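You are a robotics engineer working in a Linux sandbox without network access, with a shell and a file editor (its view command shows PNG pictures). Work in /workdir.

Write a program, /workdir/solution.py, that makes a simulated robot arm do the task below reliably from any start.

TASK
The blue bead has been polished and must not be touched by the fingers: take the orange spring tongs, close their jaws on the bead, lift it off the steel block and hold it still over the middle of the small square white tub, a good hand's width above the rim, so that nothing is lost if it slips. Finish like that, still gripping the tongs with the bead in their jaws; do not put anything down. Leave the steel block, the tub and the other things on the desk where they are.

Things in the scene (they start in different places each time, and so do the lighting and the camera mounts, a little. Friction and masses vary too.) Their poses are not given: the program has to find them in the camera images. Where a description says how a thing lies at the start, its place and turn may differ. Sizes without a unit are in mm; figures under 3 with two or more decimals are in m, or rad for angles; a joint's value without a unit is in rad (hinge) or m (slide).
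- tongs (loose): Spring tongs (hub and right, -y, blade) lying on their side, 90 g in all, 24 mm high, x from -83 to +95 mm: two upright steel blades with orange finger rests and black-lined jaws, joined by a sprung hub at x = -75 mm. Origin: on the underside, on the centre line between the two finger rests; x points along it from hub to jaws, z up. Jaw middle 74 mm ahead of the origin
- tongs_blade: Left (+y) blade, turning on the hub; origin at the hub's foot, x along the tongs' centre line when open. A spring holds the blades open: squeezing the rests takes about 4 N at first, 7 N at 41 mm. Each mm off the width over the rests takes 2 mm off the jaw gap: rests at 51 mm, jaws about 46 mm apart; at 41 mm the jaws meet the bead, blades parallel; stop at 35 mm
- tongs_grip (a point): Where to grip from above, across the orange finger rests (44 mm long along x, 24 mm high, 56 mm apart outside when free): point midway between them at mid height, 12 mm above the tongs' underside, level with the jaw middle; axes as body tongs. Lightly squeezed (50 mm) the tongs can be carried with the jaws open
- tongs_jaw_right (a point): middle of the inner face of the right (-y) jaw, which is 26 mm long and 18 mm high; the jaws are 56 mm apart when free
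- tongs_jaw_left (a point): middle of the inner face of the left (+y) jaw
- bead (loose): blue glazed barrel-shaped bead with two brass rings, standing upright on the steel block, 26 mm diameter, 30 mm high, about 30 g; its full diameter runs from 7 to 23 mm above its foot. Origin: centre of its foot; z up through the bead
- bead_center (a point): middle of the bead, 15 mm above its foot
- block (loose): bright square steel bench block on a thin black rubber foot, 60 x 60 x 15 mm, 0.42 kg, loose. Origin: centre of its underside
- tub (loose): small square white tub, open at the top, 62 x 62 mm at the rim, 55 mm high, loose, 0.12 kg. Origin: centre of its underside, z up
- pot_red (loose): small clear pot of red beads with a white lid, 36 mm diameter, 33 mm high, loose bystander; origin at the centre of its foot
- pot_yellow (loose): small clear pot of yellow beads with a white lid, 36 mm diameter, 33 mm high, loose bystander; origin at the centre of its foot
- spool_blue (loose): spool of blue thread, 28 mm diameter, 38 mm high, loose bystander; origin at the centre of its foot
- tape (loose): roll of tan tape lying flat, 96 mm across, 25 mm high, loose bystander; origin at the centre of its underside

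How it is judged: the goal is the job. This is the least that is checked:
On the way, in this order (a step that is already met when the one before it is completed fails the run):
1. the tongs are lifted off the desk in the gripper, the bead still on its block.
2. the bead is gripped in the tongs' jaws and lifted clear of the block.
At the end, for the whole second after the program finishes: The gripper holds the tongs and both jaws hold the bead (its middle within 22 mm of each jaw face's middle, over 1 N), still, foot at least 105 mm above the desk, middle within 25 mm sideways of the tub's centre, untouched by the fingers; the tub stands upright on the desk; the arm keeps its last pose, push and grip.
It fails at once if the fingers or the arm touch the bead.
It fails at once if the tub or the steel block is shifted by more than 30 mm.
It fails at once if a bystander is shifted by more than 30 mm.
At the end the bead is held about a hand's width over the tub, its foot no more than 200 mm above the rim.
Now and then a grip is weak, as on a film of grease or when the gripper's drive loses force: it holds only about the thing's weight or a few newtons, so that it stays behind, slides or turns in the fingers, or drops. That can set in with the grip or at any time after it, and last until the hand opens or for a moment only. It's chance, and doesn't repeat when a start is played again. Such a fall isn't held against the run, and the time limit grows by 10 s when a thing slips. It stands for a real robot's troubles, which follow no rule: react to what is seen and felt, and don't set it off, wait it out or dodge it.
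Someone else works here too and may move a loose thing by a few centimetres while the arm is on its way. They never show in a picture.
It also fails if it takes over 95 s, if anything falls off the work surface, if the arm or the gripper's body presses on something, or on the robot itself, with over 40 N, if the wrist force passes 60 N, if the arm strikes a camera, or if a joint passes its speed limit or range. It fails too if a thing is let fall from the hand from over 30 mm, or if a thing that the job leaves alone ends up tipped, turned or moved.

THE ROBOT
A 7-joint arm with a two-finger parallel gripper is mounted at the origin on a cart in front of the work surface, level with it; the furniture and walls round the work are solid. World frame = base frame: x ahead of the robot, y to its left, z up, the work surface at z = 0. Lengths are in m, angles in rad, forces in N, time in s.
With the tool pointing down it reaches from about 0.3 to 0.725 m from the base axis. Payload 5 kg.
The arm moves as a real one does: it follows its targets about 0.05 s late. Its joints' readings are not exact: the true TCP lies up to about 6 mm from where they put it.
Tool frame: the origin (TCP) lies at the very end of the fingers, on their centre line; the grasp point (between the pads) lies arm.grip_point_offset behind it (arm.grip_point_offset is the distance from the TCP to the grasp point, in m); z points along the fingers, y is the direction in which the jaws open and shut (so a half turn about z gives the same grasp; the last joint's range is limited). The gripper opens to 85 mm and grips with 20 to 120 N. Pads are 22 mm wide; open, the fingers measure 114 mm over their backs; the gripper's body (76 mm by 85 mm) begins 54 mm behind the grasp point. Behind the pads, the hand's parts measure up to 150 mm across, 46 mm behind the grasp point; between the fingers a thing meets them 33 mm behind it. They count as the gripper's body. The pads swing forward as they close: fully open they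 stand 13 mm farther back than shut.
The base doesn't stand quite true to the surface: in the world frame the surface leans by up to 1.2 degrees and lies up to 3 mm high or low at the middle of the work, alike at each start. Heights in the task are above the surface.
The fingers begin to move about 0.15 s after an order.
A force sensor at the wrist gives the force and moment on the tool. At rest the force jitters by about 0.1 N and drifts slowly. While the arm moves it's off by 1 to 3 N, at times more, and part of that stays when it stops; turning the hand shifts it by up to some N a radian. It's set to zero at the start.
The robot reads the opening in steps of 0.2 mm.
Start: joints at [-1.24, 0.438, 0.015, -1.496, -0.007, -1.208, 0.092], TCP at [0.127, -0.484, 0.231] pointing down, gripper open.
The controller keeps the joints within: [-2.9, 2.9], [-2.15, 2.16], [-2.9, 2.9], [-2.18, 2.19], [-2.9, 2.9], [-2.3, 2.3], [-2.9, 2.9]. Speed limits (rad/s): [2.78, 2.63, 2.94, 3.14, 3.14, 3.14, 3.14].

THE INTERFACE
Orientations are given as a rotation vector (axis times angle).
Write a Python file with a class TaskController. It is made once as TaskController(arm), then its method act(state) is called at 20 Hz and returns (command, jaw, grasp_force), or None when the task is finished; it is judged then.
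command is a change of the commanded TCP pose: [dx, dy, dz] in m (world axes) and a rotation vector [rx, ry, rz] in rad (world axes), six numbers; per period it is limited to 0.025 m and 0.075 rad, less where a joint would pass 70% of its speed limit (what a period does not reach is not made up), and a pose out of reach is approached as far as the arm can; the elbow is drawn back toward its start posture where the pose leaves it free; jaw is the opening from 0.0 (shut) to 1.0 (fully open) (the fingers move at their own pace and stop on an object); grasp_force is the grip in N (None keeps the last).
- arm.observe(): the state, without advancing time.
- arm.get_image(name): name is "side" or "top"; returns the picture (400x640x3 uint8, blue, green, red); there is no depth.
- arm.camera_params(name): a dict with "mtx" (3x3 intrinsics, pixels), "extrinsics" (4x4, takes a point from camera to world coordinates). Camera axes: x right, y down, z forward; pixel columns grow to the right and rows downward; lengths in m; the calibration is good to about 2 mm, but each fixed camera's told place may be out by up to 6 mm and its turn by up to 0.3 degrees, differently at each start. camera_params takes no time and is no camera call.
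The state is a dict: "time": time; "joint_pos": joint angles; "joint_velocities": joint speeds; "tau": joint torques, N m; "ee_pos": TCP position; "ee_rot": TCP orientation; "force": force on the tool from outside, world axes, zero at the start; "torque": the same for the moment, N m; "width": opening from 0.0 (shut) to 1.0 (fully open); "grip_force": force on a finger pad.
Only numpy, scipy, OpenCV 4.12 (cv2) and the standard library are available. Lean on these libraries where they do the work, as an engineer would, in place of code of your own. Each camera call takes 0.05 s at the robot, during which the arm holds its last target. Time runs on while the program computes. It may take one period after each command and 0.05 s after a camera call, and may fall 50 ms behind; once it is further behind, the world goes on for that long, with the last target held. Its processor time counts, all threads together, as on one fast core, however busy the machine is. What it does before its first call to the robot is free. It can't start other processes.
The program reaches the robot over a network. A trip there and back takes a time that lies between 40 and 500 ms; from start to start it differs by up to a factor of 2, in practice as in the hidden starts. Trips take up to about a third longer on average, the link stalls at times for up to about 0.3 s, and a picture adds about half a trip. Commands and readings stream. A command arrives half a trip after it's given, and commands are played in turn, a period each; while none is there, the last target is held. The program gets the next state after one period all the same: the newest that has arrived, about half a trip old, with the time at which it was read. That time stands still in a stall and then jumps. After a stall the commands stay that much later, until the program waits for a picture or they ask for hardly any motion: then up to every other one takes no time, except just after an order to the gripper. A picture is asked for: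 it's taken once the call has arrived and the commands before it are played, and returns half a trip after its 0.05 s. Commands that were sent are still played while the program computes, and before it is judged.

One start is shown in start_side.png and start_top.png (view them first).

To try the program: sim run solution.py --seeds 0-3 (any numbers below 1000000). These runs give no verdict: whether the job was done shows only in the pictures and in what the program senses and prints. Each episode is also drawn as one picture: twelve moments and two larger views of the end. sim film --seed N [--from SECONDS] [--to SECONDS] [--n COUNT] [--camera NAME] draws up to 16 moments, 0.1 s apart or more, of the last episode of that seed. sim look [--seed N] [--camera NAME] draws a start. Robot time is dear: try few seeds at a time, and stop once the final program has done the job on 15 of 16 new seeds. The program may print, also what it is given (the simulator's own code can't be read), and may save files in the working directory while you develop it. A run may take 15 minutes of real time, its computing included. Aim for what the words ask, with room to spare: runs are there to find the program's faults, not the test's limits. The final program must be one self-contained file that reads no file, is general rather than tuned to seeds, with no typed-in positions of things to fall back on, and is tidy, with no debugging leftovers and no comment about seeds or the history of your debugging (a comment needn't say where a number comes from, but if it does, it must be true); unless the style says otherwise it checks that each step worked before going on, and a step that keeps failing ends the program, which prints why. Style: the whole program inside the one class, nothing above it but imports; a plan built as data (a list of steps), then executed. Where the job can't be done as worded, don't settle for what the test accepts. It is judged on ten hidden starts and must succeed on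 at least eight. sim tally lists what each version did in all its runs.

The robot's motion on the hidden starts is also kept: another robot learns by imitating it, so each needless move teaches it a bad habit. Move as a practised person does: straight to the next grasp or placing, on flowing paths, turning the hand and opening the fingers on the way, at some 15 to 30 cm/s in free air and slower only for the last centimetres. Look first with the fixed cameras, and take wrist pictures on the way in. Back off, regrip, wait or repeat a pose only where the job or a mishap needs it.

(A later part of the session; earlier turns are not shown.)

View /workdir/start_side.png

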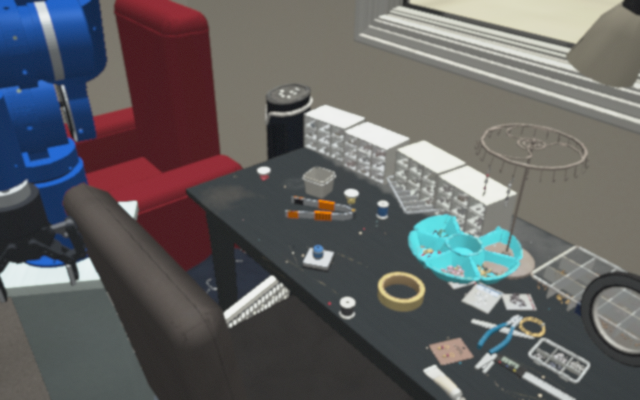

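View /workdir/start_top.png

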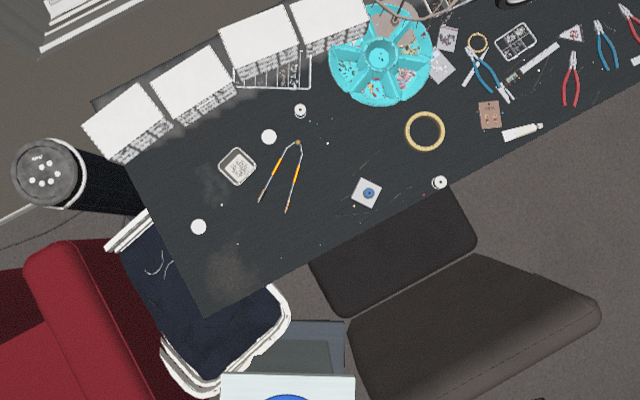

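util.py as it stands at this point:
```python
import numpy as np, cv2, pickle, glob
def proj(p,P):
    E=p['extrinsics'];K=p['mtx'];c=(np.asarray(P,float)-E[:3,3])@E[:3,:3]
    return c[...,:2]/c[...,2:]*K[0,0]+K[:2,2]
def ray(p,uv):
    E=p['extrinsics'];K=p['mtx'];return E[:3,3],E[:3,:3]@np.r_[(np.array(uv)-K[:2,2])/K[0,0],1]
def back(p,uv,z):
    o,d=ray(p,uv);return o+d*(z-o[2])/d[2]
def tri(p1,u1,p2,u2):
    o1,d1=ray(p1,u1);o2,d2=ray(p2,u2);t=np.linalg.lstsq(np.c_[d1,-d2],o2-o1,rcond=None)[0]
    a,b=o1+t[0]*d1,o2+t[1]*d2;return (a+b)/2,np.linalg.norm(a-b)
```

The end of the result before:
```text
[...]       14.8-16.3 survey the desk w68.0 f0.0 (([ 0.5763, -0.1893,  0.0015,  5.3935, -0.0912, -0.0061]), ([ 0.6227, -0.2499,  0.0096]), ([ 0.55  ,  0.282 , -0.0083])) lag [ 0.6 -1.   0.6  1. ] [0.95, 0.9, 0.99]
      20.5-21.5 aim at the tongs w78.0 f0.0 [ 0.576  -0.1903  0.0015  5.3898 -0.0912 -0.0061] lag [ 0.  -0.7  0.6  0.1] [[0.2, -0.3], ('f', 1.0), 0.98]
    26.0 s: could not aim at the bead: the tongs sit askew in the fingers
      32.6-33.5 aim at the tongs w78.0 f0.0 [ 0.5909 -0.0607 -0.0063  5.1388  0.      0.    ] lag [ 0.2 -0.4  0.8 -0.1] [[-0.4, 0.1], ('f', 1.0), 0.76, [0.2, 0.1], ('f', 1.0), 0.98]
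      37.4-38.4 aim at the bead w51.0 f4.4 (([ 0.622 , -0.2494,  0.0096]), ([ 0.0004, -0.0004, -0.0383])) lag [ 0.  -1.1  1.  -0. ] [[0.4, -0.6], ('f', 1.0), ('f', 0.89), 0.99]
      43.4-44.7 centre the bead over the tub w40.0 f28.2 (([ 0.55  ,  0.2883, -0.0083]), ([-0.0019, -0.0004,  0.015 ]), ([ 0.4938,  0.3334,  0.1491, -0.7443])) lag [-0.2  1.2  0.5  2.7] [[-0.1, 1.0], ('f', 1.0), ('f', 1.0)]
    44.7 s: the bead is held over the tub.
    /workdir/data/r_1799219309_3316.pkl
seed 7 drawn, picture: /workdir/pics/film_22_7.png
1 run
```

```bash
cd /workdir; python3 - <<'E'
from util import *
np.set_printoptions(suppress=True,precision=1,linewidth=200)
L=pickle.load(open('data/r_1799219265_3295.pkl','rb'))['log']
for a in L[::3]:
    if 12.8<a['time']<19.5 or 35<a['time']<40: print('%.2f'%a['time'],a['tag'][:14],a['ee_pos']*1000,'%.1f %.1f'%(a['width']*85,a['grip_force']),a['force'])
E
```

View /workdir/pics/film_20_5.png

```text
12.93 pinch the bead [581.9 121.4  13.1] 46.0 5.1 [-2.   0.1 -1. ]
13.07 carry the bead [581.9 121.2  13.2] 40.0 28.1 [-1.7  0.4  0.3]
13.22 carry the bead [581.9 121.1  13.2] 40.0 28.1 [-1.8  0.2 -0. ]
13.38 carry the bead [581.7 121.3  13.2] 40.0 28.1 [-1.3  0.1  0.6]
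13.53 carry the bead [581.2 121.3  12.5] 40.0 28.3 [-1.1 -0.   3. ]
13.68 carry the bead [580.8 121.8  12.4] 49.5 4.4 [-0.7  0.3 -1.2]
13.82 carry the bead [576.8 120.3  23. ] 62.0 0.0 [-1.7 -0.3 -0.6]
13.97 carry the bead [579.8 120.3  54.9] 62.0 0.0 [-2.2  0.8 -1.2]
14.12 carry the bead [579.3 116.5  92.2] 62.0 0.0 [-2.7  0.3  1.4]
14.28 lay the tongs  [581.5 111.3 111.3] 62.0 0.0 [-1.8 -0.2  1.5]
15.26 lay the tongs  [579.4 111.8 106.4] 30.0 0.0 [-1.9  0.2  0.3]
15.41 lay the tongs  [579.4 111.8 106.4] 30.0 0.0 [-2.   0.2  0.4]
15.56 lay the tongs  [579.4 111.7 106.4] 30.0 0.0 [-2.   0.2  0.4]
15.71 lay the tongs  [579.4 111.8 106.4] 30.0 0.0 [-2.   0.2  0.4]
15.86 lay the tongs  [577.9 112.4 106.2] 30.0 0.0 [-1.8  0.1 -0.1]
16.01 lay the tongs  [573.7 112.5 107.2] 30.0 0.0 [-1.2  0.1  0.1]
16.16 lay the tongs  [559.6 108.2 112.1] 30.0 0.0 [-2.3  0.4  0.6]
16.31 lay the tongs  [544.2  97.2 112.9] 30.0 0.0 [-2.  -0.5 -0.3]
16.46 lay the tongs  [525.3  87.6 107.6] 30.0 0.0 [-1.8  0.3  0.2]
16.61 lay the tongs  [507.5  80.  100. ] 30.0 0.0 [-2.  -0.7 -0.6]
16.76 lay the tongs  [491.6  72.8  89.6] 30.0 0.0 [-2.1 -0.2 -0.3]
16.91 lay the tongs  [482.6  68.2  77.2] 30.0 0.0 [-2.1  0.5  1.2]
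17.05 lay the tongs  [480.2  66.9  60.4] 30.0 0.0 [-2.4 -0.6  0.1]
17.21 lay the tongs  [479.2  66.8  39.2] 30.0 0.0 [-2.6  0.2 -0.1]
17.36 lay the tongs  [477.5  66.1  23.9] 30.0 0.0 [-2.6  0.5 -0.9]
17.51 lay the tongs  [478.8  66.8  22.3] 30.0 0.0 [-1.3  0.7  0.4]
17.66 lay the tongs  [480.   67.2  15. ] 30.0 0.0 [-2.2  0.5 -0.5]
17.81 lay the tongs  [477.8  66.5   7.8] 30.0 0.0 [-2.   0.2 -0.3]
17.96 lay the tongs  [477.7  66.5   7.1] 30.0 0.0 [-1.9  0.2  0.1]
18.11 lay the tongs  [477.8  66.5   7.2] 33.5 0.0 [-2.   0.1  0. ]
18.26 lay the tongs  [478.7  66.7   6.3] 51.0 0.0 [-2.   0.2  0.3]
18.41 lay the tongs  [478.3  66.6   1.6] 51.0 0.0 [-1.9  0.4  0.3]
18.56 lay the tongs  [477.7  66.5  -2.2] 51.0 0.0 [-1.7  0.4 -0. ]
18.71 lay the tongs  [477.6  66.4  -3. ] 51.0 0.0 [-1.9  0.2  0.3]
18.86 lay the tongs  [477.5  66.3  -3. ] 51.0 0.0 [-2.1  0.1  0.1]
19.01 lay the tongs  [477.4  66.4  -2.9] 55.5 0.0 [-2.2  0.3  0.2]
19.16 clear the came [478.5  66.6  -2.4] 62.9 0.0 [-2.   0.3  0.2]
19.31 clear the came [479.1  66.8  -2.2] 68.0 0.0 [-1.8  0.4  0.1]
19.46 clear the came [478.9  66.7  -2.5] 68.0 0.0 [-1.6  0.2  0.2]
35.86 lay the tongs  [581.7 121.7  71.3] 51.2 5.1 [-1.9  0.5 -1. ]
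36.01 lay the tongs  [581.7 121.8  71.3] 51.2 5.1 [-1.9  0.6 -1. ]
36.16 lay the tongs  [581.7 121.7  71.3] 51.2 5.1 [-1.9  0.6 -1. ]
36.31 lay the tongs  [581.2 121.7  71.5] 51.2 5.1 [-2.1  0.4 -1. ]
36.46 lay the tongs  [580.7 121.   74.6] 51.2 5.1 [-2.1  0.3 -1.7]
36.61 lay the tongs  [575.4 117.4  84.2] 51.2 5.1 [-1.8  0.4 -0.9]
36.76 lay the tongs  [556.5 109.1  91.9] 51.2 5.1 [-2.7  0.6 -0.7]
36.91 lay the tongs  [539.3  99.9  98.1] 51.2 5.1 [-2.5  0.7 -0.9]
37.06 lay the tongs  [520.8  90.3 101.2] 51.2 5.1 [-2.7 -0.1  0. ]
37.21 lay the tongs  [502.5  80.8 101.5] 51.2 5.1 [-1.9  0.7 -0.6]
37.36 lay the tongs  [486.7  72.2  95.8] 51.2 5.1 [-1.9 -0.2 -0.3]
37.51 lay the tongs  [480.1  68.   83.3] 51.2 5.1 [-2.5 -0.3  0.2]
37.66 lay the tongs  [479.2  67.7  64.4] 51.2 5.1 [-2.3  0.8 -0.4]
37.81 lay the tongs  [478.3  67.9  44.8] 51.2 5.1 [-1.6  0.  -1. ]
37.96 lay the tongs  [477.1  67.6  31.2] 51.2 5.1 [-2.2  0.6 -0.7]
38.11 lay the tongs  [477.3  67.6  24.9] 51.2 5.1 [-1.9  0.3 -0.8]
38.26 lay the tongs  [477.6  67.7  23.1] 51.2 5.1 [-1.9  0.2 -1.2]
38.41 lay the tongs  [477.5  67.7  23. ] 51.2 5.1 [-2.   0.2 -0.9]
38.56 lay the tongs  [477.4  67.6  21.6] 51.2 5.1 [-2.3  0.3 -1.1]
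38.71 lay the tongs  [477.6  67.4  17.5] 51.2 5.1 [-1.5  0.3 -0.3]
38.86 lay the tongs  [477.8  67.2  10.9] 51.2 5.1 [-1.9  0.6 -0.3]
39.01 lay the tongs  [477.9  66.9   4.4] 51.2 5.1 [-2.1  0.5 -0.9]
39.16 lay the tongs  [478.1  66.6   0.1] 51.2 5.2 [-2.2  0.5  0.1]
39.31 lay the tongs  [478.2  66.2  -2. ] 51.2 4.8 [-2.3 -0.2  1.7]
39.46 lay the tongs  [478.   66.5  -2.6] 51.2 4.9 [-2.3  0.   2.2]
39.61 lay the tongs  [477.9  66.5  -2.6] 51.2 5.2 [-1.7 -0.   2.2]
39.76 lay the tongs  [477.5  66.5  -2.9] 57.7 3.7 [-2.4  0.2 -0.7]
39.91 reach for the  [477.5  66.5  -3. ] 65.0 0.0 [-2.2  0.2 -0.1]
```

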